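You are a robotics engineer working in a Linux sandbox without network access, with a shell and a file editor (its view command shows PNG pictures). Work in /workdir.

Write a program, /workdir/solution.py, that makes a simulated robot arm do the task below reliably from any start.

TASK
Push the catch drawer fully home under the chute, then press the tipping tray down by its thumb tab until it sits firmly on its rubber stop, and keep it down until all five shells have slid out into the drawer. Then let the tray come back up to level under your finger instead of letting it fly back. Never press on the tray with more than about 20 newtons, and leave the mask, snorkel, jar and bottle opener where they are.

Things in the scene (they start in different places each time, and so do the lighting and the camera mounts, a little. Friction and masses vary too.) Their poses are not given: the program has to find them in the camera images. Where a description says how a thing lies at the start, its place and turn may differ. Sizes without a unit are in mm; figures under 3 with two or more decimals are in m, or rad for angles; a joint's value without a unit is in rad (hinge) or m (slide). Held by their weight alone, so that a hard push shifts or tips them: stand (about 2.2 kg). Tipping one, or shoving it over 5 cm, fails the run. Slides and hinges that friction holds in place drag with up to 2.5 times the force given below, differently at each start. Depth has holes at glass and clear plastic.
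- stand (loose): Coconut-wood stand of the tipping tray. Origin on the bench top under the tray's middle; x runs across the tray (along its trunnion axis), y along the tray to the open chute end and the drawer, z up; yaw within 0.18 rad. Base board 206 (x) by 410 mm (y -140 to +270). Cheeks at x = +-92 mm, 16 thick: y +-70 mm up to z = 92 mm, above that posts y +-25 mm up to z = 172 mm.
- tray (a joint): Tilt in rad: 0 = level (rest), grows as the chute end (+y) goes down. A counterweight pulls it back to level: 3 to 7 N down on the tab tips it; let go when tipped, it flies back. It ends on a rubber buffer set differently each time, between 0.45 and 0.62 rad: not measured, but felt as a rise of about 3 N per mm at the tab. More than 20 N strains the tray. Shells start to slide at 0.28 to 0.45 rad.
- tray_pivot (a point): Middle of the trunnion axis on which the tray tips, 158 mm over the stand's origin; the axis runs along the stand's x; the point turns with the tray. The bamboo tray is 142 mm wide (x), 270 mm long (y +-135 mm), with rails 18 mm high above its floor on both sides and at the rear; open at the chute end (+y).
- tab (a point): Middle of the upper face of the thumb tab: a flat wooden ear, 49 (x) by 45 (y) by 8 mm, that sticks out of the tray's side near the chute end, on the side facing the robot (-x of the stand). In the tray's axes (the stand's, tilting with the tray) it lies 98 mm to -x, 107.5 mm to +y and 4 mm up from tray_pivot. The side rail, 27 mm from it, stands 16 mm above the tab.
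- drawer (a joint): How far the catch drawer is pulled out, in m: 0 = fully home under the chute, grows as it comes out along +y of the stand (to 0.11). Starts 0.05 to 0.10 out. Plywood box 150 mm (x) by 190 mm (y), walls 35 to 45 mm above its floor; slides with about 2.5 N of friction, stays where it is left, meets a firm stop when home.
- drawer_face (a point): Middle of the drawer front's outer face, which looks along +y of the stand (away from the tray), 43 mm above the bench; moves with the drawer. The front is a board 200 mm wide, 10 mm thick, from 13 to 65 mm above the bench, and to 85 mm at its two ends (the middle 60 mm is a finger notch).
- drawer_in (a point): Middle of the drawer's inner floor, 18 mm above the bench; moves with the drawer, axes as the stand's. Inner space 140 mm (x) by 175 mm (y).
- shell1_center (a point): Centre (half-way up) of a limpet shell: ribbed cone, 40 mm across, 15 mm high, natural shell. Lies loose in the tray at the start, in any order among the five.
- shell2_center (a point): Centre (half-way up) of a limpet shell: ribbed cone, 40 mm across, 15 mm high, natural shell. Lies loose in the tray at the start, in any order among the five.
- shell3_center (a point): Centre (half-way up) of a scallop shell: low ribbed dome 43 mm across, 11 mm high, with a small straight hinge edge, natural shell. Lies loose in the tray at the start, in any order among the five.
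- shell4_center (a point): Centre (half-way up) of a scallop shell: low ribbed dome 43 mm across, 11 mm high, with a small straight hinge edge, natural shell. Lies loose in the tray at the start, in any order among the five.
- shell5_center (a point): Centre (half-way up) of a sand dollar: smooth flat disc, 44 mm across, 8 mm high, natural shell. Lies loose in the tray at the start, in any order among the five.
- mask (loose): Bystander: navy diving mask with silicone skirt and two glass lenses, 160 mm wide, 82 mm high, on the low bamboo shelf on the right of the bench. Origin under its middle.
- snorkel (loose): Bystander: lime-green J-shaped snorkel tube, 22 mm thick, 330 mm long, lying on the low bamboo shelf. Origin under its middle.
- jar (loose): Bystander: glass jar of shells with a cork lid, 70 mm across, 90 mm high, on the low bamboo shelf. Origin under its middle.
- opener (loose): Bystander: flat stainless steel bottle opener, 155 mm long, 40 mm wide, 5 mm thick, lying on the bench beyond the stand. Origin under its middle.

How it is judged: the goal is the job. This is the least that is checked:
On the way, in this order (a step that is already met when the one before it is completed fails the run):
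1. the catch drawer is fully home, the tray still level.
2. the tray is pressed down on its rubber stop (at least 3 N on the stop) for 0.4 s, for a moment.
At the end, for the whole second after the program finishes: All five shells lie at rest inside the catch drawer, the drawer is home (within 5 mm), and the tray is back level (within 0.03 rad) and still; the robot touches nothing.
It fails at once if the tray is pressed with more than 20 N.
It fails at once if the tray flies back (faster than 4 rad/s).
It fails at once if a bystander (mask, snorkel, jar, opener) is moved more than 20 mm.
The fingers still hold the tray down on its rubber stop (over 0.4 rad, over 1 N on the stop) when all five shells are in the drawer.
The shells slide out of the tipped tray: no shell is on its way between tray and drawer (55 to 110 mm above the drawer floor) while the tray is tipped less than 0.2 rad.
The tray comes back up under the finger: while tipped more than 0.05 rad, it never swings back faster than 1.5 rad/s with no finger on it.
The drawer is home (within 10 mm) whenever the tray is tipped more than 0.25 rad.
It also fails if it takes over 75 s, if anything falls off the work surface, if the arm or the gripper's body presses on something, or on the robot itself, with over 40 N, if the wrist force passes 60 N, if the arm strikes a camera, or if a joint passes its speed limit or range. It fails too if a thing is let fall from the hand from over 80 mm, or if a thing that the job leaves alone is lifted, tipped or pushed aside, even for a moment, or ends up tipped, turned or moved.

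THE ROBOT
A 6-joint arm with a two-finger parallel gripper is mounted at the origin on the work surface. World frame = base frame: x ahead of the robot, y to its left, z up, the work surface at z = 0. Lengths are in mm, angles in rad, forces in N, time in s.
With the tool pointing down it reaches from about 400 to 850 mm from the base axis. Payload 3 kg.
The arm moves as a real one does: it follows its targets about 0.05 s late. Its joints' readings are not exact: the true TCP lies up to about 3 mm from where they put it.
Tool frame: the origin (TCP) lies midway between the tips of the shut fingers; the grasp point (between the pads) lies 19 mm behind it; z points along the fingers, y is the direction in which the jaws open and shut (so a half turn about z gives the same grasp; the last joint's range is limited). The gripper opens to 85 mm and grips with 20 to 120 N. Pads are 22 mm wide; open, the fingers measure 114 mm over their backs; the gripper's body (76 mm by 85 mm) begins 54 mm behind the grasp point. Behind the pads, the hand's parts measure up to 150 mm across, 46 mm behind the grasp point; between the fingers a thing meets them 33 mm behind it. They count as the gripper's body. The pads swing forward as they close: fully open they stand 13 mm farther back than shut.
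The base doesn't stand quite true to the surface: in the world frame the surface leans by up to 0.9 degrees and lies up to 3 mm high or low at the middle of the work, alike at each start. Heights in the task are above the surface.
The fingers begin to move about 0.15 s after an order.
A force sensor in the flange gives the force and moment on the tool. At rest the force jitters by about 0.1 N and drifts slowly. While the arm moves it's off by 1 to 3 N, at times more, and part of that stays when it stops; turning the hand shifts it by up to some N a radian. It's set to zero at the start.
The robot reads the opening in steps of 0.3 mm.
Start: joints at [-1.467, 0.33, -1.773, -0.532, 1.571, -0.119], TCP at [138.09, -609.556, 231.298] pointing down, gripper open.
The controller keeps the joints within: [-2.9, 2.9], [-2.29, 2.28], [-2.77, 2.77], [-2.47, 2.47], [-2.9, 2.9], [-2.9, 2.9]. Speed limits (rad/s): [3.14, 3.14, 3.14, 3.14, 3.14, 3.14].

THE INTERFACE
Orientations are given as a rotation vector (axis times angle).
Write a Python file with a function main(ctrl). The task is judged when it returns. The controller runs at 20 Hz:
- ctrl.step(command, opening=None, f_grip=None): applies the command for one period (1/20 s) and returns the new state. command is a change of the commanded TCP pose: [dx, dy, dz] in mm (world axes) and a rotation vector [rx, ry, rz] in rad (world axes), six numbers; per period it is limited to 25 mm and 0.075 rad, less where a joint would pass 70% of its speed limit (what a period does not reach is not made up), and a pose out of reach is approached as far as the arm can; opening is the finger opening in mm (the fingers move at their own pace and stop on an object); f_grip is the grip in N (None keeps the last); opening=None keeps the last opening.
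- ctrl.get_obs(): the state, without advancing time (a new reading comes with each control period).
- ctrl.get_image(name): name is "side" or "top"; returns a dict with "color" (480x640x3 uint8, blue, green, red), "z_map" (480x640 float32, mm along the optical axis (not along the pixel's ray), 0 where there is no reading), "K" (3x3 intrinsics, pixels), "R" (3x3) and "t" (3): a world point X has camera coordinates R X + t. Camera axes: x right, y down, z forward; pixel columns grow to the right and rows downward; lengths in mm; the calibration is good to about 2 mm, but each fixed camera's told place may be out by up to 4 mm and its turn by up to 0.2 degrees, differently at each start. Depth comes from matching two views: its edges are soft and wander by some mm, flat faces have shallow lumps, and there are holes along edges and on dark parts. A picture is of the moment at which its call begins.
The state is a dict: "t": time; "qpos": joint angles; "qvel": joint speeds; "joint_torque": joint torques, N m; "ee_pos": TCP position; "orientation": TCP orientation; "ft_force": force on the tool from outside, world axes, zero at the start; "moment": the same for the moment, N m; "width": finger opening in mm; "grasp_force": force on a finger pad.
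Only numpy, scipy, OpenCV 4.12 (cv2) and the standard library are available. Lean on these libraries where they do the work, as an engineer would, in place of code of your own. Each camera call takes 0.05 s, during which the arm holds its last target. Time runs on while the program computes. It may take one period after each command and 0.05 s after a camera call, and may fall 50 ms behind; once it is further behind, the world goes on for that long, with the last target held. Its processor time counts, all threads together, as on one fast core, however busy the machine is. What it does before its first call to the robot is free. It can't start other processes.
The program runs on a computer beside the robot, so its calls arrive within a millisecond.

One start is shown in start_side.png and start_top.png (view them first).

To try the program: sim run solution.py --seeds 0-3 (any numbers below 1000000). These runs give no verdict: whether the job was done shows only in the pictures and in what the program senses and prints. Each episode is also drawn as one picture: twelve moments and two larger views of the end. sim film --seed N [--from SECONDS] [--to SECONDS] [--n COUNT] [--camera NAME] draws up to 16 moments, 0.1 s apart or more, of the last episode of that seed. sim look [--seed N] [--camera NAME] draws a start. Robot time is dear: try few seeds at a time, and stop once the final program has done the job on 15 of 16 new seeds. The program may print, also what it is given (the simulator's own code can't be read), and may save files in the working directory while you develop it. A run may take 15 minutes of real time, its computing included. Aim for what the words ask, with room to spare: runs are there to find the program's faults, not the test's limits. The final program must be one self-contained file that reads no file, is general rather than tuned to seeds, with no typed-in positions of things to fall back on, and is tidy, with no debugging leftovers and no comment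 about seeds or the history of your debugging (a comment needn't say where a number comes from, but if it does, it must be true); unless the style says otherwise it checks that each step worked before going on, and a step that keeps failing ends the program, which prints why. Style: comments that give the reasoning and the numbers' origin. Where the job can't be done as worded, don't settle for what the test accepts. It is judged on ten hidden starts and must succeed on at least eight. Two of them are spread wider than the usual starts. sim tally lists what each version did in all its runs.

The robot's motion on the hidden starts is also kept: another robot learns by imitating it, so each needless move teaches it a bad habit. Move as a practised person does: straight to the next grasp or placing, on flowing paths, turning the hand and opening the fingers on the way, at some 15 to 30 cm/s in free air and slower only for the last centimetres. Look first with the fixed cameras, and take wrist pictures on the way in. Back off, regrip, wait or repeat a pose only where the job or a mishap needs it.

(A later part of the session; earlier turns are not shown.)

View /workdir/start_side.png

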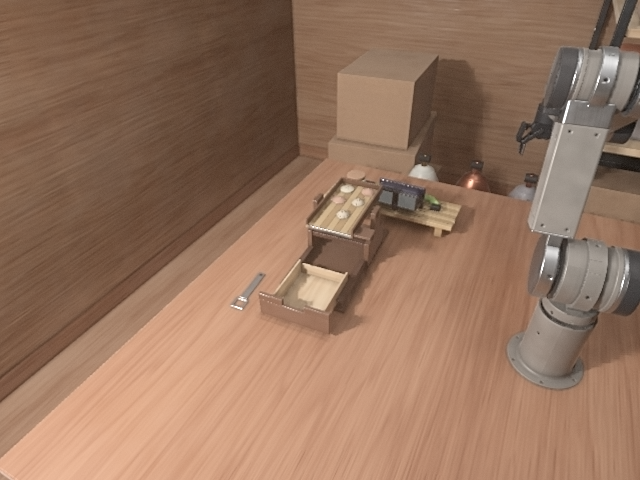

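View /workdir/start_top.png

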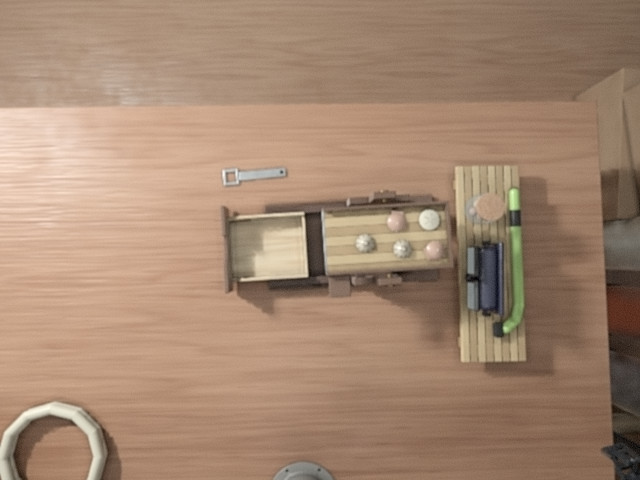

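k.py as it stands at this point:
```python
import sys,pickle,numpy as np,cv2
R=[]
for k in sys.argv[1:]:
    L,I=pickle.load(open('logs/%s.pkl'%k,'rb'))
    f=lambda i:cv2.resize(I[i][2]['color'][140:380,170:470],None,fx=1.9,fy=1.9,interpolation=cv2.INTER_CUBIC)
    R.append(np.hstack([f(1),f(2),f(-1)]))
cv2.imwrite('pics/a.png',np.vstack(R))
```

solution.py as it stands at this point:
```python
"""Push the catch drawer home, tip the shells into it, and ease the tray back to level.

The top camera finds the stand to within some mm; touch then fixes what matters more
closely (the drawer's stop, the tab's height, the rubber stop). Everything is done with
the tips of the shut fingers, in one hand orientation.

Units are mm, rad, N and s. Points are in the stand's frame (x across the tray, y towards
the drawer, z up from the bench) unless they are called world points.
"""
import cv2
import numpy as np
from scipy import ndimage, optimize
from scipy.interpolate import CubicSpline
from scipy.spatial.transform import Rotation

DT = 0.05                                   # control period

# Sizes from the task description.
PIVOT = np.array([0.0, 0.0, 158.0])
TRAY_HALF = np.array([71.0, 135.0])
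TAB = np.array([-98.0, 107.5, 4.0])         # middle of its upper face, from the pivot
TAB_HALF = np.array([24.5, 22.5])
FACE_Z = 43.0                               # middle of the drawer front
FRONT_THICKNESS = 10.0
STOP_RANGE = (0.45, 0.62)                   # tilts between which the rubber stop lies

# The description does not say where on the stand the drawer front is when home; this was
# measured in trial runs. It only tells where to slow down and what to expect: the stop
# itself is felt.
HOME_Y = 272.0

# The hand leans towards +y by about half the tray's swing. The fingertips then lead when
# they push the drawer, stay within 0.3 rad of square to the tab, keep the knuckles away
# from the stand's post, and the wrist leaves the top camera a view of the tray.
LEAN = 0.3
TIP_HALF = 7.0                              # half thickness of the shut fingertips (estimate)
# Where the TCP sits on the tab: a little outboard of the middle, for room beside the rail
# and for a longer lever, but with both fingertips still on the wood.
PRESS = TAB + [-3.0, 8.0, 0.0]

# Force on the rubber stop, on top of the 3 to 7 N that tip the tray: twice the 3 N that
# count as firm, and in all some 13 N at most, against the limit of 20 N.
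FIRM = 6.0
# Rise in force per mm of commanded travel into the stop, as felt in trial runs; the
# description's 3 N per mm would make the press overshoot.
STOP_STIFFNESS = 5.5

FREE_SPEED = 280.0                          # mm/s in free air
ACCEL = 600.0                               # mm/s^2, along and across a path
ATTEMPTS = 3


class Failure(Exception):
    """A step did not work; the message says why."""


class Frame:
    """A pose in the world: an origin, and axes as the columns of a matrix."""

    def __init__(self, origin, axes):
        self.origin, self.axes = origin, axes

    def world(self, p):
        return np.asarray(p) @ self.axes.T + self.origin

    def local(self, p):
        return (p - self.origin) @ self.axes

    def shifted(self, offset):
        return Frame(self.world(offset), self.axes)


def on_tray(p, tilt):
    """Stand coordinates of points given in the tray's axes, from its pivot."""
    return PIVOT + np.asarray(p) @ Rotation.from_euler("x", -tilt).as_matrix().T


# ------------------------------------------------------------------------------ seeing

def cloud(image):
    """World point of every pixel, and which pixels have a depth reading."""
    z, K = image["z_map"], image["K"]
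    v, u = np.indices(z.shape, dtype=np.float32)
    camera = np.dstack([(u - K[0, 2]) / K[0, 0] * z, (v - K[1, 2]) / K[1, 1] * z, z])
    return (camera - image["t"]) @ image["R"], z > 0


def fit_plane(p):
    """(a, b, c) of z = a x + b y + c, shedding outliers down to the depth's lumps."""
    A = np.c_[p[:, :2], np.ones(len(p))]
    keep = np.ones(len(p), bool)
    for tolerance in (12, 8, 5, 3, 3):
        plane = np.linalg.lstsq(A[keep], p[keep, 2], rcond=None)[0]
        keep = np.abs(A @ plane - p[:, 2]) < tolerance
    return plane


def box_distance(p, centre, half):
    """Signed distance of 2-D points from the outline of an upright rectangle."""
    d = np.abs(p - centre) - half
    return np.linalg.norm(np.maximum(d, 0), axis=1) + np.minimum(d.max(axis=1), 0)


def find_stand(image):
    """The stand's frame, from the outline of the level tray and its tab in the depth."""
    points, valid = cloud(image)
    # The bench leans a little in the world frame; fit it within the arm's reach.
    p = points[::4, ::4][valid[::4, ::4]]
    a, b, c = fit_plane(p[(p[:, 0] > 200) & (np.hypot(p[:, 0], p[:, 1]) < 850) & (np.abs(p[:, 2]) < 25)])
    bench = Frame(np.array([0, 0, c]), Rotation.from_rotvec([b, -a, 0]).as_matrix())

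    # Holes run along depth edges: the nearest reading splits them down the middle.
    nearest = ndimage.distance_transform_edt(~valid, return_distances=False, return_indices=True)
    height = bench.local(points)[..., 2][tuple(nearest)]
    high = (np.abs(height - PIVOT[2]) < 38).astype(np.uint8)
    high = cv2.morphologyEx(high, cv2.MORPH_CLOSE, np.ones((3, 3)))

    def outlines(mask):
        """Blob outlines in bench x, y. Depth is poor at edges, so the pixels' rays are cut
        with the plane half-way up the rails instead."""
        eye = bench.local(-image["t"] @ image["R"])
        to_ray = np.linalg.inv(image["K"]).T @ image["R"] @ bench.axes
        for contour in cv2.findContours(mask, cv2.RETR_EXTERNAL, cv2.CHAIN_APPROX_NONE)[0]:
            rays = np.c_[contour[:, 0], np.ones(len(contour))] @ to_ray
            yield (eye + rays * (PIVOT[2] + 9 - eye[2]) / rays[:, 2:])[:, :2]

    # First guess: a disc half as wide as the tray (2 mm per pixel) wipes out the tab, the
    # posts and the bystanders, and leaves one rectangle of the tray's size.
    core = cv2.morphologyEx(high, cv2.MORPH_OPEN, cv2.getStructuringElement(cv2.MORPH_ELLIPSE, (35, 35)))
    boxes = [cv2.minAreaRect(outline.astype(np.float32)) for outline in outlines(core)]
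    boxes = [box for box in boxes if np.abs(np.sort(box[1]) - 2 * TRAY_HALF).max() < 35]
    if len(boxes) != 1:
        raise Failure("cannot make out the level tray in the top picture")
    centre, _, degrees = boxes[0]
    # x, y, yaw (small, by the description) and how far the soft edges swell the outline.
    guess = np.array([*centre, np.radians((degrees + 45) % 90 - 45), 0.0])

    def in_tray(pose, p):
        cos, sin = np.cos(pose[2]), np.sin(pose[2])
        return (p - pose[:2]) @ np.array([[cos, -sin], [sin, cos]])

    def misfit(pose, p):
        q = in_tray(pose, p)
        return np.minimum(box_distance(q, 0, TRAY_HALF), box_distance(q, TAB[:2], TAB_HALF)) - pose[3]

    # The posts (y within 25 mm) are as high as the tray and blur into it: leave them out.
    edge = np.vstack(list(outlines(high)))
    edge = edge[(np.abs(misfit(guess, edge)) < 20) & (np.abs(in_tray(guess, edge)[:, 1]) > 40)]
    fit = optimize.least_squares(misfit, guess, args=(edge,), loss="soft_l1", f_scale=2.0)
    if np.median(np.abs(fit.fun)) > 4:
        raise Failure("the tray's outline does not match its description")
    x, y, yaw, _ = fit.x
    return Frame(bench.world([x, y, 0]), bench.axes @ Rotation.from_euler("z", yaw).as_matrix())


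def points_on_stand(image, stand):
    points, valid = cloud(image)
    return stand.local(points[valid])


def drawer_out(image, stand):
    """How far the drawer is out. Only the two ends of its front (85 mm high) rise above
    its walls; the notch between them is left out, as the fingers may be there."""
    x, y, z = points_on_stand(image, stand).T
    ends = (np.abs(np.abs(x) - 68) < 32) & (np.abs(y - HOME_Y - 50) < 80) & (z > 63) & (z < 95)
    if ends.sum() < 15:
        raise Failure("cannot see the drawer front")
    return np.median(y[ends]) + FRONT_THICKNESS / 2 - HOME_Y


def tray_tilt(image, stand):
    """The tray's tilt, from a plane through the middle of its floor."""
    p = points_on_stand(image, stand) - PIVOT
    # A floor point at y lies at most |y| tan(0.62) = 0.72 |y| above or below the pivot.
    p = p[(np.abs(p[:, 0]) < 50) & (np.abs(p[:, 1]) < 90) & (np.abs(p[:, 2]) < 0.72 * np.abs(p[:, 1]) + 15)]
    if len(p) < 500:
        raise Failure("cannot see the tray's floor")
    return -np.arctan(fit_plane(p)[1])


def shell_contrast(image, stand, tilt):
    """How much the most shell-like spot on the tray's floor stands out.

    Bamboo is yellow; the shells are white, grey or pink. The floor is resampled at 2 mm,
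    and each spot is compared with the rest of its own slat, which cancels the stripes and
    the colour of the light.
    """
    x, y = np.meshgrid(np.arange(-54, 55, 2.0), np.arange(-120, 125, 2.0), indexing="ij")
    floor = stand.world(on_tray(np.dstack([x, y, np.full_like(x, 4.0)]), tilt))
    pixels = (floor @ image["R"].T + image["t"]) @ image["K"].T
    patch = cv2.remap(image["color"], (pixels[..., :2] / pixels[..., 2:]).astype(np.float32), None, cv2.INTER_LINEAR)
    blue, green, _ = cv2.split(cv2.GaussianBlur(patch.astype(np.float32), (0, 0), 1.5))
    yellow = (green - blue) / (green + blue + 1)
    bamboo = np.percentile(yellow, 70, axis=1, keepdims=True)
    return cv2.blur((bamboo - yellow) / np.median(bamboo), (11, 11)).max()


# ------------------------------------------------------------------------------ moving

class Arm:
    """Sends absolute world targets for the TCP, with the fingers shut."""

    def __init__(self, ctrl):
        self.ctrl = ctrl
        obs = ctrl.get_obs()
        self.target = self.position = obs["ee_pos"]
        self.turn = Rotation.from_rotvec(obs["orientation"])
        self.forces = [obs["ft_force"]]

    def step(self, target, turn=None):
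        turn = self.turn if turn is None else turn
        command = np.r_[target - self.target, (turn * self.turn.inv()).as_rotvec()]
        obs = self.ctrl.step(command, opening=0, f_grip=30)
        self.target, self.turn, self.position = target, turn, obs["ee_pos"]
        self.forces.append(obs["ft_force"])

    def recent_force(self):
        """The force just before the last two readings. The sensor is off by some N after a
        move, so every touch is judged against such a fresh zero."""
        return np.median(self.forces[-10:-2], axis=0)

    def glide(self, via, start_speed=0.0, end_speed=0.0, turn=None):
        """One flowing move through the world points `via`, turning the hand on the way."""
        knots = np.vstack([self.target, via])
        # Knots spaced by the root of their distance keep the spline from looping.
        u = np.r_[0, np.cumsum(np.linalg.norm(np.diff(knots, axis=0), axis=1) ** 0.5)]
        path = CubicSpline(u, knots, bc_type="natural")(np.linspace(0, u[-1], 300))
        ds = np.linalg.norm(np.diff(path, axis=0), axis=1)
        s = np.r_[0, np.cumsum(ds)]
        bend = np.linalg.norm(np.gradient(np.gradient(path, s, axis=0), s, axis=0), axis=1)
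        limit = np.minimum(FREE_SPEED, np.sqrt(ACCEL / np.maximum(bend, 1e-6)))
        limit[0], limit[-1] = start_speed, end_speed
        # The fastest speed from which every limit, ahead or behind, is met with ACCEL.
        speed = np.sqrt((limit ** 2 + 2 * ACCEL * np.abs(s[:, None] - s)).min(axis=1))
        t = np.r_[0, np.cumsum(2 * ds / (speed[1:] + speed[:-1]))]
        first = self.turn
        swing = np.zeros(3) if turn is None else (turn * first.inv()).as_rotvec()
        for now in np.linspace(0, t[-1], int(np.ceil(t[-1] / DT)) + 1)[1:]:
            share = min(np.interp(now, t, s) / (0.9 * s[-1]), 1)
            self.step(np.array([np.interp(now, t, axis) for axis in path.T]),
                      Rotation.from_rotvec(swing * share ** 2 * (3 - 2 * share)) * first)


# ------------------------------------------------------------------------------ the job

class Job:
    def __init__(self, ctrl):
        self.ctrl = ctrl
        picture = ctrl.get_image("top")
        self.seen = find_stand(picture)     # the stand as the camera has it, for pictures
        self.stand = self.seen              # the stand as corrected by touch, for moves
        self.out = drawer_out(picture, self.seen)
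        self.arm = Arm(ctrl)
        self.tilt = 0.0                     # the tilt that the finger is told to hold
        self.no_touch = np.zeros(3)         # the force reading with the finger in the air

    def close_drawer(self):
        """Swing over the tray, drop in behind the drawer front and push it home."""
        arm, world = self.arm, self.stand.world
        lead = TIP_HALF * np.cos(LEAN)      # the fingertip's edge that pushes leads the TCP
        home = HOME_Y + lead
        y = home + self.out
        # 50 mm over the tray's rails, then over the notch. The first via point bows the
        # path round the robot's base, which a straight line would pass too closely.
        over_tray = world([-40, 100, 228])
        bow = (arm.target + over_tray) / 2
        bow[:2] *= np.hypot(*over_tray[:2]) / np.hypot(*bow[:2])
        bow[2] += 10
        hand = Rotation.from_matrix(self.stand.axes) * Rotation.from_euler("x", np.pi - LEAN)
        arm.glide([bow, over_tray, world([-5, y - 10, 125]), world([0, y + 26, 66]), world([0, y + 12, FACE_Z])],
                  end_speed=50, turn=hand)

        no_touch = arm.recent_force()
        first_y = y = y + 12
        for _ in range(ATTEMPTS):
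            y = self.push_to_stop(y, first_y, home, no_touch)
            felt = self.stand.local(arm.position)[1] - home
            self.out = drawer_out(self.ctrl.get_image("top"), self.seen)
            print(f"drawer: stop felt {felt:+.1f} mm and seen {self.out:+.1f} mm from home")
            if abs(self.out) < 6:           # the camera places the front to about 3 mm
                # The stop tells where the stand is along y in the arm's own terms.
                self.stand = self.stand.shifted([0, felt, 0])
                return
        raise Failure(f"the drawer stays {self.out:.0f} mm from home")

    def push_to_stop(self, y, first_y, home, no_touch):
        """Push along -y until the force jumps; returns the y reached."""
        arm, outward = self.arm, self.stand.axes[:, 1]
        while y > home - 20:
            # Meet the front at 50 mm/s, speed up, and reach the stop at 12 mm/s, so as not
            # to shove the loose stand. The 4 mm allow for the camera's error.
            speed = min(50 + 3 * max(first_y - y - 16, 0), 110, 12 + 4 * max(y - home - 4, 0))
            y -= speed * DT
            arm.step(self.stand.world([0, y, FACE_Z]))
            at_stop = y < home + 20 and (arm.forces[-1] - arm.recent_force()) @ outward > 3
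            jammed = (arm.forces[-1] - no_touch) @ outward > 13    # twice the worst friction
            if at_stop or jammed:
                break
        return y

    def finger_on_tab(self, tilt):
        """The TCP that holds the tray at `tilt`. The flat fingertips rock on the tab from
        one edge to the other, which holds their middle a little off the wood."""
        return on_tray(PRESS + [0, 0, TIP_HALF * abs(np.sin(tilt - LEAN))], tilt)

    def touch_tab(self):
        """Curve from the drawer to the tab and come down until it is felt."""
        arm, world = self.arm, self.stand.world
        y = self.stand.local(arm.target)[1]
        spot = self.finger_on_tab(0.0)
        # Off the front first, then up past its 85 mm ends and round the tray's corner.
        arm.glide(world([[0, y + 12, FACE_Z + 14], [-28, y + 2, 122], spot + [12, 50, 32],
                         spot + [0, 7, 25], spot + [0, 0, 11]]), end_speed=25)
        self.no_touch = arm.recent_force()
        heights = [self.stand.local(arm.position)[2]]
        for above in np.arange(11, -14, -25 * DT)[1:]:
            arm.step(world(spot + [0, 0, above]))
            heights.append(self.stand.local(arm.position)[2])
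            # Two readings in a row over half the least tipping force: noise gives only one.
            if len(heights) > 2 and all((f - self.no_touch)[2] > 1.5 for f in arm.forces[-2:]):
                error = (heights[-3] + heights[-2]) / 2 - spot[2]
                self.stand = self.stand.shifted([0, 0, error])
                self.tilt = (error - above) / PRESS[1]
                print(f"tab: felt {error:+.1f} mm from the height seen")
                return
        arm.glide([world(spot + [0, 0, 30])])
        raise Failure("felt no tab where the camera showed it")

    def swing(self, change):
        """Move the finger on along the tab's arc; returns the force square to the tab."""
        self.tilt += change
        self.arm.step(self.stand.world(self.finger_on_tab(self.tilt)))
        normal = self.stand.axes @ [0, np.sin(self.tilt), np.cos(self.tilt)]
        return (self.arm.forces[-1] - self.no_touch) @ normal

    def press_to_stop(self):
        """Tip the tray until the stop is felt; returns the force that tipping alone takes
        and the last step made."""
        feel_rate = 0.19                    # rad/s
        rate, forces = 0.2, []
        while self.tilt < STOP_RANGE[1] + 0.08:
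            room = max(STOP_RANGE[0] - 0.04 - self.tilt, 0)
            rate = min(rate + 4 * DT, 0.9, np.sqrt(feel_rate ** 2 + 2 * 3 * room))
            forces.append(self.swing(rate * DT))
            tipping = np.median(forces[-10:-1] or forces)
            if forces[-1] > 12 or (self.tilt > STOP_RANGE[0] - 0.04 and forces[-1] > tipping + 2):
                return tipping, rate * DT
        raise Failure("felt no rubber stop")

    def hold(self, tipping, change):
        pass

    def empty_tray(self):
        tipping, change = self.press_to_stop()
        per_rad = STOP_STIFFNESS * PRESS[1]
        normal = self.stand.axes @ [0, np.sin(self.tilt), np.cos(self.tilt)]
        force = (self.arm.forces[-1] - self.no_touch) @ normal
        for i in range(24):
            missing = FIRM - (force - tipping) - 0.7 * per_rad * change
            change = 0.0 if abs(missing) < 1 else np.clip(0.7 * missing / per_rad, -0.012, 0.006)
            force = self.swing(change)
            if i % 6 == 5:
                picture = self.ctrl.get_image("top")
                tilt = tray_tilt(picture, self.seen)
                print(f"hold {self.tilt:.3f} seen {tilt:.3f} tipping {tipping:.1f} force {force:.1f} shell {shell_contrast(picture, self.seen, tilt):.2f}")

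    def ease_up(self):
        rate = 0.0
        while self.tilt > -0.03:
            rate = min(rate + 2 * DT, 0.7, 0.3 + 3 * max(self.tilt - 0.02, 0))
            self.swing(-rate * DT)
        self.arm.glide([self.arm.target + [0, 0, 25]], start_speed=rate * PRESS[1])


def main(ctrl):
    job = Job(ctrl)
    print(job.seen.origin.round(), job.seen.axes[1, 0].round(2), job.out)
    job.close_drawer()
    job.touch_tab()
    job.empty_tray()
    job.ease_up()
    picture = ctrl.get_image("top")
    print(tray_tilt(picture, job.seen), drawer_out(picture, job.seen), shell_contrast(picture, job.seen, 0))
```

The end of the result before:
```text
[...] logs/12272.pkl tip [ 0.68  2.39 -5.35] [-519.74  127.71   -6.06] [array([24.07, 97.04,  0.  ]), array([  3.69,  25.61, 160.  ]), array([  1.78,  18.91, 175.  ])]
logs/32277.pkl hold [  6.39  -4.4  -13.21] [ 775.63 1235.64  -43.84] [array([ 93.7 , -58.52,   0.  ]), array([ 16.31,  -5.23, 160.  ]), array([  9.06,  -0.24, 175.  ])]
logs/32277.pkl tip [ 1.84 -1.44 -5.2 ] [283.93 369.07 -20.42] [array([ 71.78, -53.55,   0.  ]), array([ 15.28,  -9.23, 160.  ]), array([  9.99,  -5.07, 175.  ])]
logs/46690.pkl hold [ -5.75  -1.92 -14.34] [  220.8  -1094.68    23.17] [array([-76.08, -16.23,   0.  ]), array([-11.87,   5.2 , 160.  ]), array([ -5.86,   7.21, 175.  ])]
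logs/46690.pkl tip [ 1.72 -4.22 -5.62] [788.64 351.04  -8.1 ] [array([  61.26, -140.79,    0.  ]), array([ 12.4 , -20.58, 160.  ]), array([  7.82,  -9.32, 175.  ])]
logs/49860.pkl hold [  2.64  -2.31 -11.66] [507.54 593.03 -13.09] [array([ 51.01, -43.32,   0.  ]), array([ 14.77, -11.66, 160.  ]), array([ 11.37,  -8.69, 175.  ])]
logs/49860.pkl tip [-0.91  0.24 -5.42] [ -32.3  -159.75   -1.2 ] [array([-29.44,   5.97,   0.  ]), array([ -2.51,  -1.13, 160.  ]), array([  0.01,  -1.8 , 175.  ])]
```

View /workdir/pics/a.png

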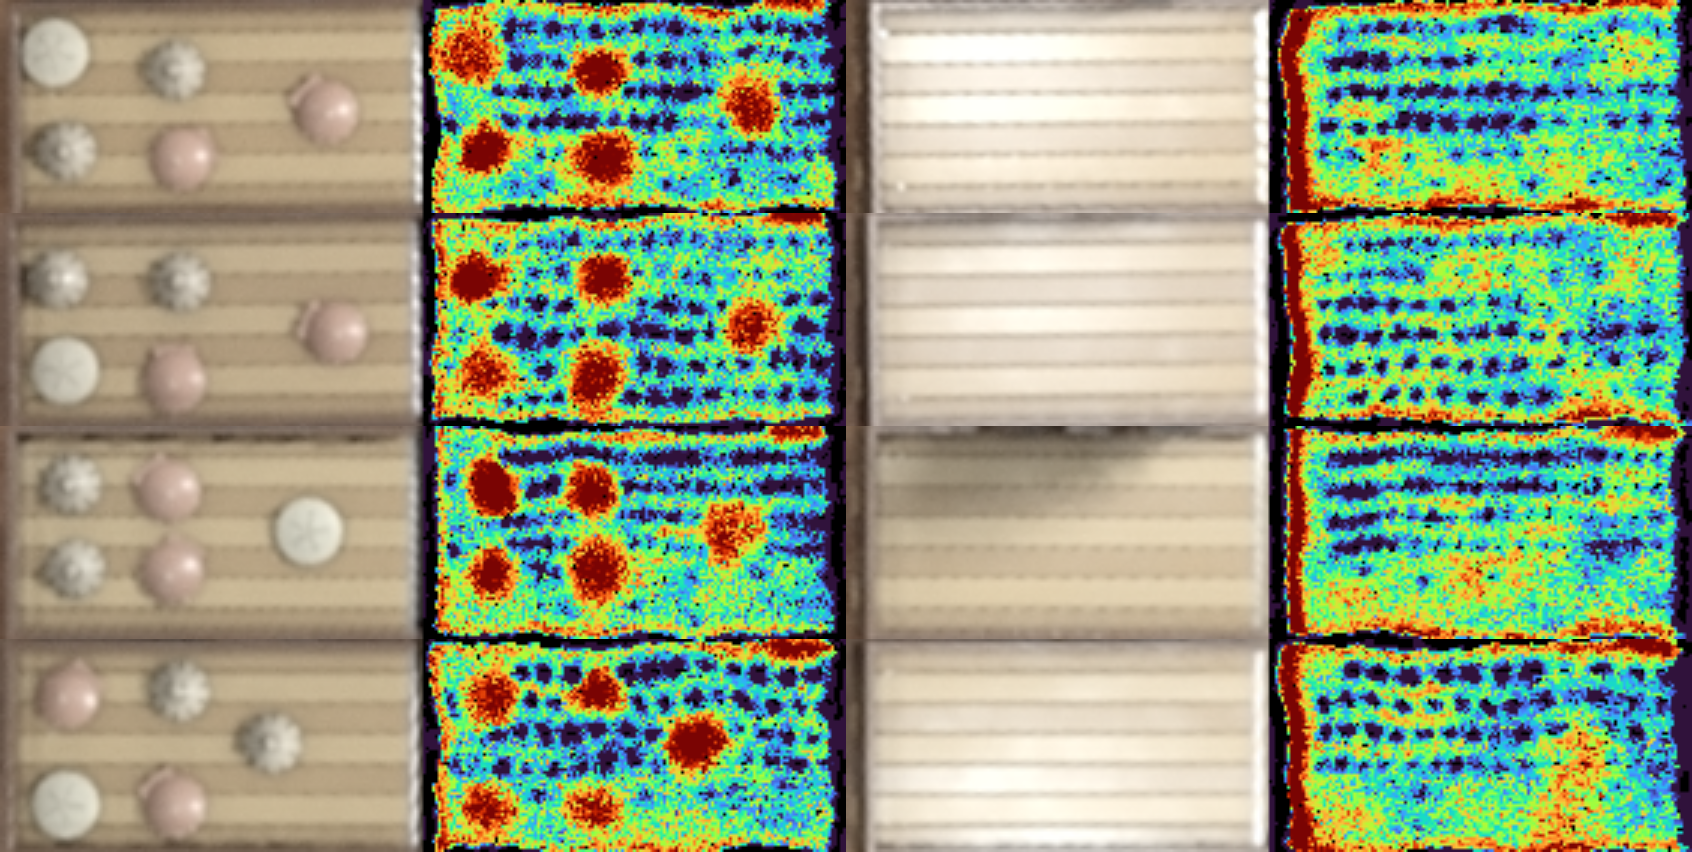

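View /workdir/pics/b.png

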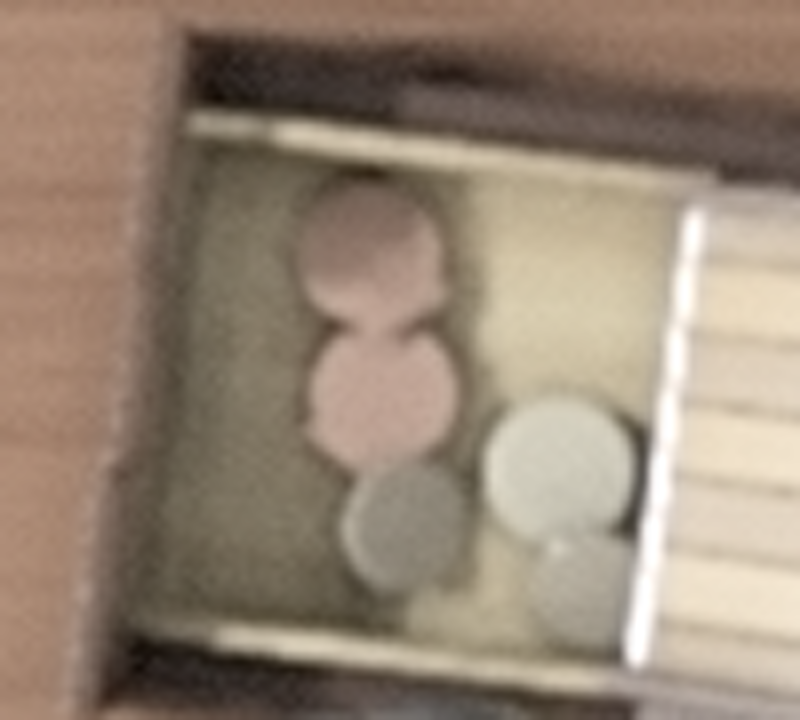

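```bash
cd /workdir; cat > m.py <<'E'
import sys,pickle,numpy as np,solution as S,glob,cv2
from scipy import ndimage as nd
np.set_printoptions(precision=1,suppress=True,linewidth=200)
def bump(im,s):
    a=S.tray_tilt(im,s)
    x, y = np.meshgrid(np.arange(-54, 55, 2.0), np.arange(-116, 125, 2.0), indexing="ij")
    fl=s.world(S.on_tray(np.dstack([x,y,0*x]),a));px=(fl@im['R'].T+im['t'])@im['K'].T;px=(px[...,:2]/px[...,2:]).astype('f4')
    P,ok=S.cloud(im);h=((s.local(P)-S.PIVOT)@[0,np.sin(a),np.cos(a)]).astype('f4');h[~ok]=np.nan
    H=cv2.remap(h,px,None,cv2.INTER_NEAREST);H=np.nan_to_num(H-np.nanmedian(H)).clip(-3,12)
    H=cv2.blur(H,(9,9))
    r=H-nd.grey_opening(H,size=(1,31),mode='reflect')
    r=cv2.blur(r,(1,5))
    c=cv2.remap(im['color'],px,None,1).astype('f4')
    g=np.linalg.norm(cv2.Sobel(cv2.GaussianBlur(c,(0,0),1),-1,1,0)/8,axis=2);g=cv2.blur(g,(3,7))
    def pk(r):
        m=(r==nd.maximum_filter(r,21));return np.sort(r[m])[::-1][:6]
    return a,pk(r),g.max()
for f in sorted(glob.glob('data/*.pkl')):
    im=pickle.load(open(f,'rb'))['top'];print(bump(im,S.find_stand(im)))
for f in sorted(glob.glob('logs/*.pkl')):
    L,I=pickle.load(open(f,'rb'));s=S.find_stand(I[0][2])
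    for t,n,im in I[1:]:
        if n=='top':print(f,t,bump(im,s))
E
python3 m.py
```

```text
(np.float64(-0.007853993631835412), array([12.2,  9.6,  8.3,  7.5,  7.4,  2.2], dtype=float32), np.float32(26.98735))
(np.float64(-0.0008908401134138978), array([11.7, 10.6,  8.5,  5.6,  3.3,  1.9], dtype=float32), np.float32(26.570509))
(np.float64(-0.008711579862530317), array([11.5,  8.9,  8.3,  7.9,  5.7,  2.1], dtype=float32), np.float32(25.73088))
(np.float64(0.002787585464422899), array([12.1, 10.5,  9.8,  8.1,  5.4,  3.1], dtype=float32), np.float32(26.947039))
(np.float64(0.0023324932677992517), array([11.6, 10.8, 10.1,  7.1,  4.2,  3.5], dtype=float32), np.float32(29.167217))
(np.float64(-0.005797448375325996), array([12.4, 11. ,  9.8,  9.2,  5.6,  3. ], dtype=float32), np.float32(30.08205))
logs/12272.pkl 6.15 (np.float64(-0.00029643903362303037), array([12.6, 11.3, 10.6,  7.8,  5.6,  2.4], dtype=float32), np.float32(27.621498))
logs/12272.pkl 10.0 (np.float64(0.5042153002636385), array([6. , 3.9, 3.7, 3.3, 3. , 2.6], dtype=float32), np.float32(13.84312))
logs/12272.pkl 10.35 (np.float64(0.5035873146482929), array([6.1, 4.1, 4. , 3.8, 3.7, 3.5], dtype=float32), np.float32(13.840251))
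logs/12272.pkl 10.7 (np.float64(0.5040209776392063), array([7.9, 4.6, 3.1, 3. , 1.8, 1.4], dtype=float32), np.float32(13.888584))
logs/12272.pkl 11.05 (np.float64(0.5069107835534834), array([5.6, 2.9, 2.8, 2.8, 2.7, 2.6], dtype=float32), np.float32(6.257977))
logs/12272.pkl 12.65 (np.float64(-0.003980851232891931), array([6.4, 5.3, 3.9, 2.5, 2.3, 2.2], dtype=float32), np.float32(6.5578427))
logs/32277.pkl 5.9 (np.float64(0.005947216091539622), array([12.5, 11.8, 11.8,  7.4,  4. ,  3. ], dtype=float32), np.float32(29.01599))
logs/32277.pkl 9.9 (np.float64(0.5530348529240224), array([6.7, 4.7, 3.2, 3.1, 3. , 2.6], dtype=float32), np.float32(5.0471253))
logs/32277.pkl 10.25 (np.float64(0.5526644031066131), array([8.1, 4.5, 4.2, 3. , 2.2, 2. ], dtype=float32), np.float32(5.284351))
logs/32277.pkl 10.6 (np.float64(0.5580522720480353), array([4.9, 4.8, 2.7, 2.6, 2.2, 2. ], dtype=float32), np.float32(5.288531))
logs/32277.pkl 10.95 (np.float64(0.5523647577599384), array([7.4, 3.7, 3.1, 2.8, 2. , 1.6], dtype=float32), np.float32(5.1221085))
logs/32277.pkl 12.6 (np.float64(0.005542278052330573), array([3.4, 3.3, 2.9, 2.6, 2.4, 2.1], dtype=float32), np.float32(5.931202))
logs/46690.pkl 7.6 (np.float64(-7.914194690349997e-05), array([10.6, 10.3,  8.6,  8.3,  7.6,  0.9], dtype=float32), np.float32(28.8823))
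logs/46690.pkl 12.2 (np.float64(0.48252615668079735), array([5.5, 3.5, 3.4, 2.5, 2.4, 2.3], dtype=float32), np.float32(8.754473))
logs/46690.pkl 12.5 (np.float64(0.4955061159464313), array([5. , 3. , 2.7, 2.5, 2.3, 2.2], dtype=float32), np.float32(8.851267))
logs/46690.pkl 12.8 (np.float64(0.4904169803720997), array([5.5, 3.6, 2.9, 2.7, 2. , 1.9], dtype=float32), np.float32(10.464395))
logs/46690.pkl 13.1 (np.float64(0.48876351327005146), array([5.3, 4. , 3.9, 2.6, 2.5, 2.1], dtype=float32), np.float32(9.905332))
logs/46690.pkl 13.4 (np.float64(0.48703134240405593), array([4.6, 4.1, 2.5, 2.4, 2.2, 1.5], dtype=float32), np.float32(9.747096))
logs/46690.pkl 15.4 (np.float64(-0.0054204978189527925), array([3.9, 2.8, 2.8, 2.5, 1.8, 1.6], dtype=float32), np.float32(7.41943))
logs/49860.pkl 6.0333 (np.float64(0.0052993514307059335), array([11.2, 11.1, 10.2,  5. ,  3.1,  2.8], dtype=float32), np.float32(26.933794))
logs/49860.pkl 9.9333 (np.float64(0.5220663062382283), array([5. , 3.5, 3.3, 3. , 2.4, 2.2], dtype=float32), np.float32(4.591063))
logs/49860.pkl 10.2833 (np.float64(0.528183228188055), array([5.7, 5. , 4. , 3.8, 2.9, 2.8], dtype=float32), np.float32(4.662081))
logs/49860.pkl 10.6333 (np.float64(0.5284028430985902), array([5.2, 4.9, 4.6, 2.3, 2.1, 2. ], dtype=float32), np.float32(4.592171))
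logs/49860.pkl 10.9833 (np.float64(0.5245169239730428), array([5.5, 4.6, 3.2, 2.4, 2. , 1.9], dtype=float32), np.float32(4.954196))
logs/49860.pkl 12.5833 (np.float64(-0.019104297203734126), array([4.5, 3.3, 2.8, 1.9, 1.4, 1.2], dtype=float32), np.float32(5.263127))
```

```bash
cd /workdir; python3 - <<'E'
s=open('solution.py').read()
a=s.index('def shell_contrast');b=s.index('# ------------------------------------------------------------------------------ moving')
s=s[:a]+'''def shell_evidence(image, stand, tilt):
    """Map over the tray's floor of how sharply a shell-sized disc stands out there.

    Colour alone will not do, as the tipped tray can glare white, and the depth's lumps are
    nearly as high as the sand dollar. But bare slats change only slowly along their length,
    glare or not, so a shell shows by its rim: the colour steps one way at its rear and back
    at its front. The result is that slope, in grey levels per cell of the floor.
    """
    cell = 2.0                              # about one pixel of the top camera
    # Inside the rails, and short of the bright lip at the chute end.
    x, y = np.meshgrid(np.arange(-58, 59, cell), np.arange(-124, 123, cell), indexing="ij")
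    floor = stand.world(on_tray(np.dstack([x, y, np.full_like(x, 3.0)]), tilt))
    pixels = (floor @ image["R"].T + image["t"]) @ image["K"].T
    patch = cv2.remap(image["color"], (pixels[..., :2] / pixels[..., 2:]).astype(np.float32), None, cv2.INTER_LINEAR)
    slope = np.gradient(cv2.GaussianBlur(patch.astype(np.float32), (0, 0), 1), axis=1)
    dx, dy = np.mgrid[-14:15, -14:15] * cell
    rim = dy * np.exp(-0.5 * ((np.hypot(dx, dy) - SHELL_RADIUS) / cell) ** 2)
    return np.linalg.norm(cv2.filter2D(slope, -1, rim / np.abs(rim).sum(), borderType=cv2.BORDER_CONSTANT), axis=2)


def shell_on_tray(image, stand, tilt):
    return shell_evidence(image, stand, tilt).max() > SHELL_SLOPE


'''+s[b:]
s=s.replace('''STOP_RANGE = (0.45, 0.62)                   # tilts between which the rubber stop lies
''','''STOP_RANGE = (0.45, 0.62)                   # tilts between which the rubber stop lies
SHELL_RADIUS = 21.0                         # the shells are 40 to 44 mm across
''').replace('HOME_Y = 272.0\n','''HOME_Y = 274.0

SHELL_SLOPE = 4.0
''')
a=s.index('# Force on the rubber stop');b=s.index('FREE_SPEED')
s=s[:a]+'''# Least force on the rubber stop, on top of the 3 to 7 N that tip the tray. The task counts
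# 3 N as firm; the rest is for the sensor's error.
FIRM = 5.0
# Speed at which the stop is felt for. In trial runs the force rose by up to 8 N per mm, not
# the described 3, and the arm runs on for about 1.5 periods after it meets the stop. At
# 13 mm/s that is 1 mm, or 8 N, which leaves the total well short of the 20 N limit.
FEEL_SPEED = 13.0

'''+s[b:]
a=s.index('# ------------------------------------------------------------------------------ the job')
s=s[:a]+'''# ------------------------------------------------------------------------------ the job

class Job:
    """The steps of the task, and what has been learnt about the stand along the way."""

    def __init__(self, ctrl):
        self.ctrl = ctrl
        picture = ctrl.get_image("top")
        self.seen = find_stand(picture)     # the stand as the camera has it, for pictures
        self.stand = self.seen              # the stand as corrected by touch, for moves
        self.drawer_start = drawer_out(picture, self.seen)
        self.arm = Arm(ctrl)
        self.tilt = 0.0                     # the tilt that the finger is told to hold
        self.no_touch = np.zeros(3)         # the force reading with the finger in the air

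    def close_drawer(self):
        """Swing over the tray, drop in behind the drawer front and push it home."""
        arm, world, outward = self.arm, self.stand.world, self.stand.axes[:, 1]
        home = HOME_Y + TIP_HALF * np.cos(LEAN)     # for the TCP, which trails the tips' edge
        front = home + self.drawer_start
        # Pass 50 mm over the tray's rails, then over the notch. The first via point bows the
        # path round the robot's base, which a straight line would pass too closely.
        over_tray = world([-40, 100, 228])
        bow = (arm.target + over_tray) / 2
        bow[:2] *= np.hypot(*over_tray[:2]) / np.hypot(*bow[:2])
        bow[2] += 10
        y = front + 12                      # clear of the camera's and the arm's errors
        hand = Rotation.from_matrix(self.stand.axes) * Rotation.from_euler("x", np.pi - LEAN)
        arm.glide([bow, over_tray, world([-5, front - 10, 125]), world([0, front + 26, 66]), world([0, y, FACE_Z])],
                  end_speed=50, turn=hand)

        self.no_touch = arm.recent_force()
        for _ in range(ATTEMPTS):
            sliding = arm.recent_force()
            while y > home - 14:            # 14 mm: more than camera and arm can be out
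                # Meet the front at 50 mm/s, speed up, and slow to 12 mm/s for the stop, so
                # as not to shove the loose stand.
                y -= DT * min(50 + 3 * max(front - 4 - y, 0), 110, 12 + 4 * max(y - home - 5, 0))
                arm.step(world([0, y, FACE_Z]))
                sliding = arm.recent_force()
                at_stop = y < home + 14 and (arm.force - sliding) @ outward > 3
                jammed = (arm.force - self.no_touch) @ outward > 13     # twice the worst friction
                if at_stop or jammed:
                    break
            out = drawer_out(self.ctrl.get_image("top"), self.seen)
            # A real stop still pushes back after the picture; a blip of the sensor does not.
            firm = (self.ctrl.get_obs()["ft_force"] - sliding) @ outward > 2
            if firm and abs(out) < 9:
                # The stop also tells where the stand is along y, in the arm's own terms.
                self.stand = self.stand.shifted([0, self.stand.local(arm.position)[1] - home, 0])
                print(f"drawer pushed in {self.drawer_start:.0f} mm to its stop, seen {out:+.1f} mm from home")
                return
        raise Failure(f"the drawer did not come to its stop (seen {out:.0f} mm from home)")

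    def finger_on_tab(self, tilt):
        """The TCP that holds the tray at `tilt`. The flat fingertips rock on the tab from
        one edge to the other, which holds their middle a little off the wood."""
        return on_tray(PRESS + [0, 0, TIP_HALF * abs(np.sin(tilt - LEAN))], tilt)

    def way_to_tab(self):
        """Via points from the drawer to over the tab: straight off the front, so as not to
        drag it upwards, then up past its 85 mm ends and round the tray's corner."""
        y = self.stand.local(self.arm.target)[1]
        spot = self.finger_on_tab(0.0)
        return [[0, y + 9, FACE_Z + 2], [-4, y + 17, FACE_Z + 28], [-30, y + 2, 122],
                spot + [12, 50, 32], spot + [0, 7, 25]]

    def touch_tab(self, via):
        """Come down on the tab until it is felt, which fixes the height of its arc."""
        arm, world = self.arm, self.stand.world
        spot = self.finger_on_tab(0.0)
        margin, speed = 12.0, 25.0          # the margin covers the camera's and arm's errors
        arm.glide(world([*via, spot + [0, 0, margin]]), end_speed=speed)
        self.no_touch = arm.recent_force()
        heights = [self.stand.local(arm.position)[2]]
        for above in np.arange(margin, -margin - 3, -speed * DT)[1:]:
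            arm.step(world(spot + [0, 0, above]))
            heights.append(self.stand.local(arm.position)[2])
            # Half the least tipping force, in two readings running to rule out noise.
            if len(heights) > 2 and all((f - self.no_touch)[2] > 1.5 for f in arm.forces[-2:]):
                error = (heights[-3] + heights[-2]) / 2 - spot[2]
                self.stand = self.stand.shifted([0, 0, error])
                self.tilt = (error - above) / PRESS[1]
                print(f"tab felt {error:+.1f} mm from its expected height")
                return
        self.tilt = -above / PRESS[1]
        self.ease_up()
        raise Failure("felt no tab where the camera showed it")

    def swing(self, change):
        """Move the finger on along the tab's arc, so that it hardly slides on the wood."""
        self.tilt += change
        self.arm.step(self.stand.world(self.finger_on_tab(self.tilt)))

    def press_force(self):
        """The part of the force that is square to the tab and so tips the tray."""
        return (self.arm.force - self.no_touch) @ self.stand.axes @ [0, np.sin(self.tilt), np.cos(self.tilt)]

    def press_to_stop(self):
        """Tip the tray until the stop is felt; returns the force that tipping alone takes."""
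        feel_from = STOP_RANGE[0] - 0.025   # the margin is 3 mm at the tab
        feel_rate = FEEL_SPEED / PRESS[1]
        rate, forces = 0.2, []              # rad/s: the pace at which the tab was touched
        while self.tilt < STOP_RANGE[1] + 0.08:
            # Brisk where the stop cannot be, braking at 3 rad/s^2 to the feeling pace.
            room = max(feel_from - self.tilt, 0)
            rate = min(rate + 4 * DT, 0.9, np.sqrt(feel_rate ** 2 + 2 * 3 * room), feel_rate + room / (2 * DT))
            self.swing(rate * DT)
            forces.append(self.press_force())
            tipping = np.median(forces[-10:-1] or forces)
            # 2 N is clear of the sensor's noise; 11 N is more than tipping can ever take.
            if (self.tilt > feel_from and forces[-1] > tipping + 2) or forces[-1] > 11:
                return tipping
        raise Failure("felt no rubber stop")

    def hold_until_empty(self, tipping):
        """Keep the tray firmly on its stop until the camera has seen it bare for a while.
        Returns whether that happened within 5 s."""
        step = 1 / PRESS[1]                 # rad per mm at the tab
        firm_since = None
        bare_looks = 0
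        deadline = self.arm.time + 5
        self.swing(0.0)                     # let the arm's lag run out before judging the force
        while self.arm.time < deadline:
            on_stop = self.press_force() - tipping
            if on_stop < FIRM:
                # Small steps, each felt before the next. If there is no stop under the
                # tray after all, they simply go on to it.
                if self.tilt > STOP_RANGE[1] + 0.1:
                    raise Failure("the tray does not come to rest on its stop")
                self.swing(step * (0.5 if on_stop < 1.5 else 0.2))
                self.swing(0.0)
                if on_stop < FIRM - 1:
                    firm_since, bare_looks = None, 0
                    continue
            elif self.press_force() > 16:
                # Only near the limit: small reversals load the finger sideways, because the
                # arm's joints stick and break free one by one.
                self.swing(-0.5 * step)
            firm_since = firm_since or self.arm.time
            picture = self.ctrl.get_image("top")
            tilt = tray_tilt(picture, self.seen)
            if tilt < STOP_RANGE[0] - 0.05:
                raise Failure(f"something other than its stop holds the tray at {tilt:.2f} rad")
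            bare_looks = 0 if shell_on_tray(picture, self.seen, tilt) else bare_looks + 1
            for _ in range(3):
                self.swing(0.0)
            # Three looks take 0.6 s, in which the last shell has long landed; 0.8 s on the
            # stop is twice what the task asks.
            if bare_looks >= 3 and self.arm.time - firm_since > 0.8 - DT / 2:
                print(f"held on the stop at {tilt:.2f} rad with {self.press_force():.1f} N "
                      f"({tipping:.1f} N of it to tip the tray) until it was bare")
                return True
        return False

    def ease_up(self):
        """Let the tray rise under the finger, then lift clear of it."""
        rate = 0.0
        while self.tilt > -0.03:
            # Under half the 1.5 rad/s allowed, and slower still as the tray meets its rest.
            rate = min(rate + 2 * DT, 0.7, 0.3 + 3 * max(self.tilt - 0.02, 0))
            self.swing(-rate * DT)
        self.arm.glide([self.arm.target + [0, 0, 25]], start_speed=rate * PRESS[1])

    def empty_tray(self):
        """Tip the tray out and let it back. Tipping it afresh can free a shell that stuck."""
        via = self.way_to_tab()
        for _ in range(ATTEMPTS):
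            self.touch_tab(via)
            try:
                self.hold_until_empty(self.press_to_stop())
            finally:
                self.ease_up()              # whatever went wrong, the tray must not fly back
            # The level tray is free of glare and of the hand: this look has the last word.
            picture = self.ctrl.get_image("top")
            tilt, out = tray_tilt(picture, self.seen), drawer_out(picture, self.seen)
            if abs(tilt) > 0.05:            # the 0.03 allowed, plus the depth's error
                raise Failure(f"the tray stays tipped by {tilt:.2f} rad")
            if abs(out) > 9:
                raise Failure(f"the drawer has moved {out:.0f} mm from home")
            if not shell_on_tray(picture, self.seen, 0.0):
                print(f"tray bare and level ({tilt:+.3f} rad), drawer home ({out:+.1f} mm)")
                return
            print("a shell is still on the tray")
            via = []
        raise Failure("a shell will not slide out of the tray")


def main(ctrl):
    try:
        job = Job(ctrl)
        job.close_drawer()
        job.empty_tray()
    except Failure as failure:
        print("stopped:", failure)
'''
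s=s.replace('''        self.forces = [obs["ft_force"]]

''','''        self.time, self.forces = obs["t"], [obs["ft_force"]]

    @property
    def force(self):
        return self.forces[-1]

''').replace('''self.target, self.turn, self.position = target, turn, obs["ee_pos"]''','''self.target, self.turn = target, turn
        self.time, self.position = obs["t"], obs["ee_pos"]''')
open('solution.py','w').write(s)
E
cat > m.py <<'E'
import sys,pickle,numpy as np,solution as S,glob,cv2
from scipy import ndimage as nd
np.set_printoptions(precision=1,suppress=True,linewidth=200)
def bump(im,s):
    a=S.tray_tilt(im,s);r=S.shell_evidence(im,s,a)
    m=(r==nd.maximum_filter(r,21));return '%.2f'%a,np.sort(r[m])[::-1][:6]
if len(sys.argv)<2:
  for f in sorted(glob.glob('data/*.pkl')):
    im=pickle.load(open(f,'rb'))['top'];print(*bump(im,S.find_stand(im)))
for f in ['logs/%s.pkl'%k for k in sys.argv[1:]] or sorted(glob.glob('logs/*.pkl')):
    L,I=pickle.load(open(f,'rb'));s=S.find_stand(I[0][2])
    for t,n,im in I[1:]:
        if n=='top':print(f,t,*bump(im,s))
E
python3 m.py
cat > hook.py <<'E'

_sw=Job.swing
def _swing(self,c):
    _sw(self,c)
    if c>0.003 and 0.43<self.tilt<0.47: self.ctrl.get_image("top")
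Job.swing=_swing
E
cat solution.py hook.py wrap.py > dev.py; rm logs/12272.pkl.bak 2>/dev/null; mkdir -p old; cp logs/* old/; sim run dev.py --seeds 1-2
```

```text
-0.01 [19.9  8.3  8.3  5.8  5.6  5. ]
-0.00 [20.6  8.2  6.7  6.   5.8  4.9]
-0.01 [19.8  7.4  5.8  5.2  5.1  4.9]
0.00 [17.7  6.2  6.2  6.   5.5  5. ]
0.00 [20.5  9.4  8.1  6.5  6.4  6.4]
-0.01 [21.7  6.5  5.7  5.3  4.5  4. ]
logs/12272.pkl 6.15 -0.00 [18.   6.3  6.2  6.1  5.5  5.3]
logs/12272.pkl 10.0 0.50 [3.7 2.6 2.4 1.2 1.  0.8]
logs/12272.pkl 10.35 0.50 [3.8 2.5 2.4 1.2 0.8 0.8]
logs/12272.pkl 10.7 0.50 [3.7 2.6 2.5 1.2 0.8 0.8]
logs/12272.pkl 11.05 0.51 [3.  2.3 2.3 0.6 0.6 0.6]
logs/12272.pkl 12.65 -0.00 [2.8 2.  1.2 1.  1.  0.9]
logs/32277.pkl 5.9 0.01 [20.7  9.5  8.2  6.4  6.3  5.6]
logs/32277.pkl 9.9 0.55 [2.2 2.2 2.2 2.1 1.  0.7]
logs/32277.pkl 10.25 0.55 [2.3 2.2 2.2 2.1 1.  0.7]
logs/32277.pkl 10.6 0.56 [2.2 2.2 2.1 2.1 0.9 0.7]
logs/32277.pkl 10.95 0.55 [2.3 2.2 2.1 1.  0.7 0.7]
logs/32277.pkl 12.6 0.01 [2.  1.9 0.7 0.7 0.7 0.6]
logs/46690.pkl 7.6 -0.00 [20.8  8.5  7.4  6.3  5.   4.8]
logs/46690.pkl 12.2 0.48 [4.  3.2 2.3 2.2 0.7 0.6]
logs/46690.pkl 12.5 0.50 [3.6 3.3 2.2 2.1 1.9 1.5]
logs/46690.pkl 12.8 0.49 [3.8 3.3 2.3 2.2 1.6 0.7]
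logs/46690.pkl 13.1 0.49 [3.8 3.2 2.3 2.2 1.5 0.7]
logs/46690.pkl 13.4 0.49 [3.8 3.3 2.3 2.2 2.1 1.5]
logs/46690.pkl 15.4 -0.01 [1.6 1.6 1.5 1.  1.  0.9]
logs/49860.pkl 6.0333 0.01 [20.9  8.4  6.9  6.2  5.8  5.1]
logs/49860.pkl 9.9333 0.52 [3.9 3.1 0.8 0.7 0.7 0.7]
logs/49860.pkl 10.2833 0.53 [3.7 2.7 0.8 0.8 0.7 0.7]
logs/49860.pkl 10.6333 0.53 [3.6 2.8 0.8 0.7 0.7 0.6]
logs/49860.pkl 10.9833 0.52 [3.8 2.9 0.8 0.8 0.7 0.7]
logs/49860.pkl 12.5833 -0.02 [1.8 1.8 1.6 0.7 0.7 0.7]
seed 1: stopped at 18.15 s: the program stopped with an error, or used up its computing time (18.15 s)
  peaks (forces smoothed over 0.04 s; joint_speed as a share of its limit): {'wrist_N': 14.85, 'joint_speed': 0.23}
  printed:
    Traceback (most recent call last):
      File "/workdir/dev.py", line 476, in main
        pickle.dump((l.L,l.I),open('/workdir/logs/%d.pkl'%key,'wb'))
        ~~~~~~~~~~~^^^^^^^^^^^^^^^^^^^^^^^^^^^^^^^^^^^^^^^^^^^^^^^^^
    OSError: [Errno 27] File too large
    drawer pushed in 61 mm to its stop, seen -1.9 mm from home
    tab felt +0.7 mm from its expected height
    tray bare and level (-0.016 rad), drawer home (-3.3 mm)
    log 61551
seed 2: ran (14.45 s)
  peaks (forces smoothed over 0.04 s; joint_speed as a share of its limit): {'wrist_N': 14.67, 'joint_speed': 0.24}
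  printed:
    drawer pushed in 79 mm to its stop, seen +1.2 mm from home
    tab felt +0.9 mm from its expected height
    held on the stop at 0.51 rad with 13.5 N (5.0 N of it to tip the tray) until it was bare
    tray bare and level (-0.000 rad), drawer home (+1.4 mm)
    log 12272
seed 1 drawn, picture: /workdir/pics/film_12_1.png
seed 2 drawn, picture: /workdir/pics/film_12_2.png
2 run
```

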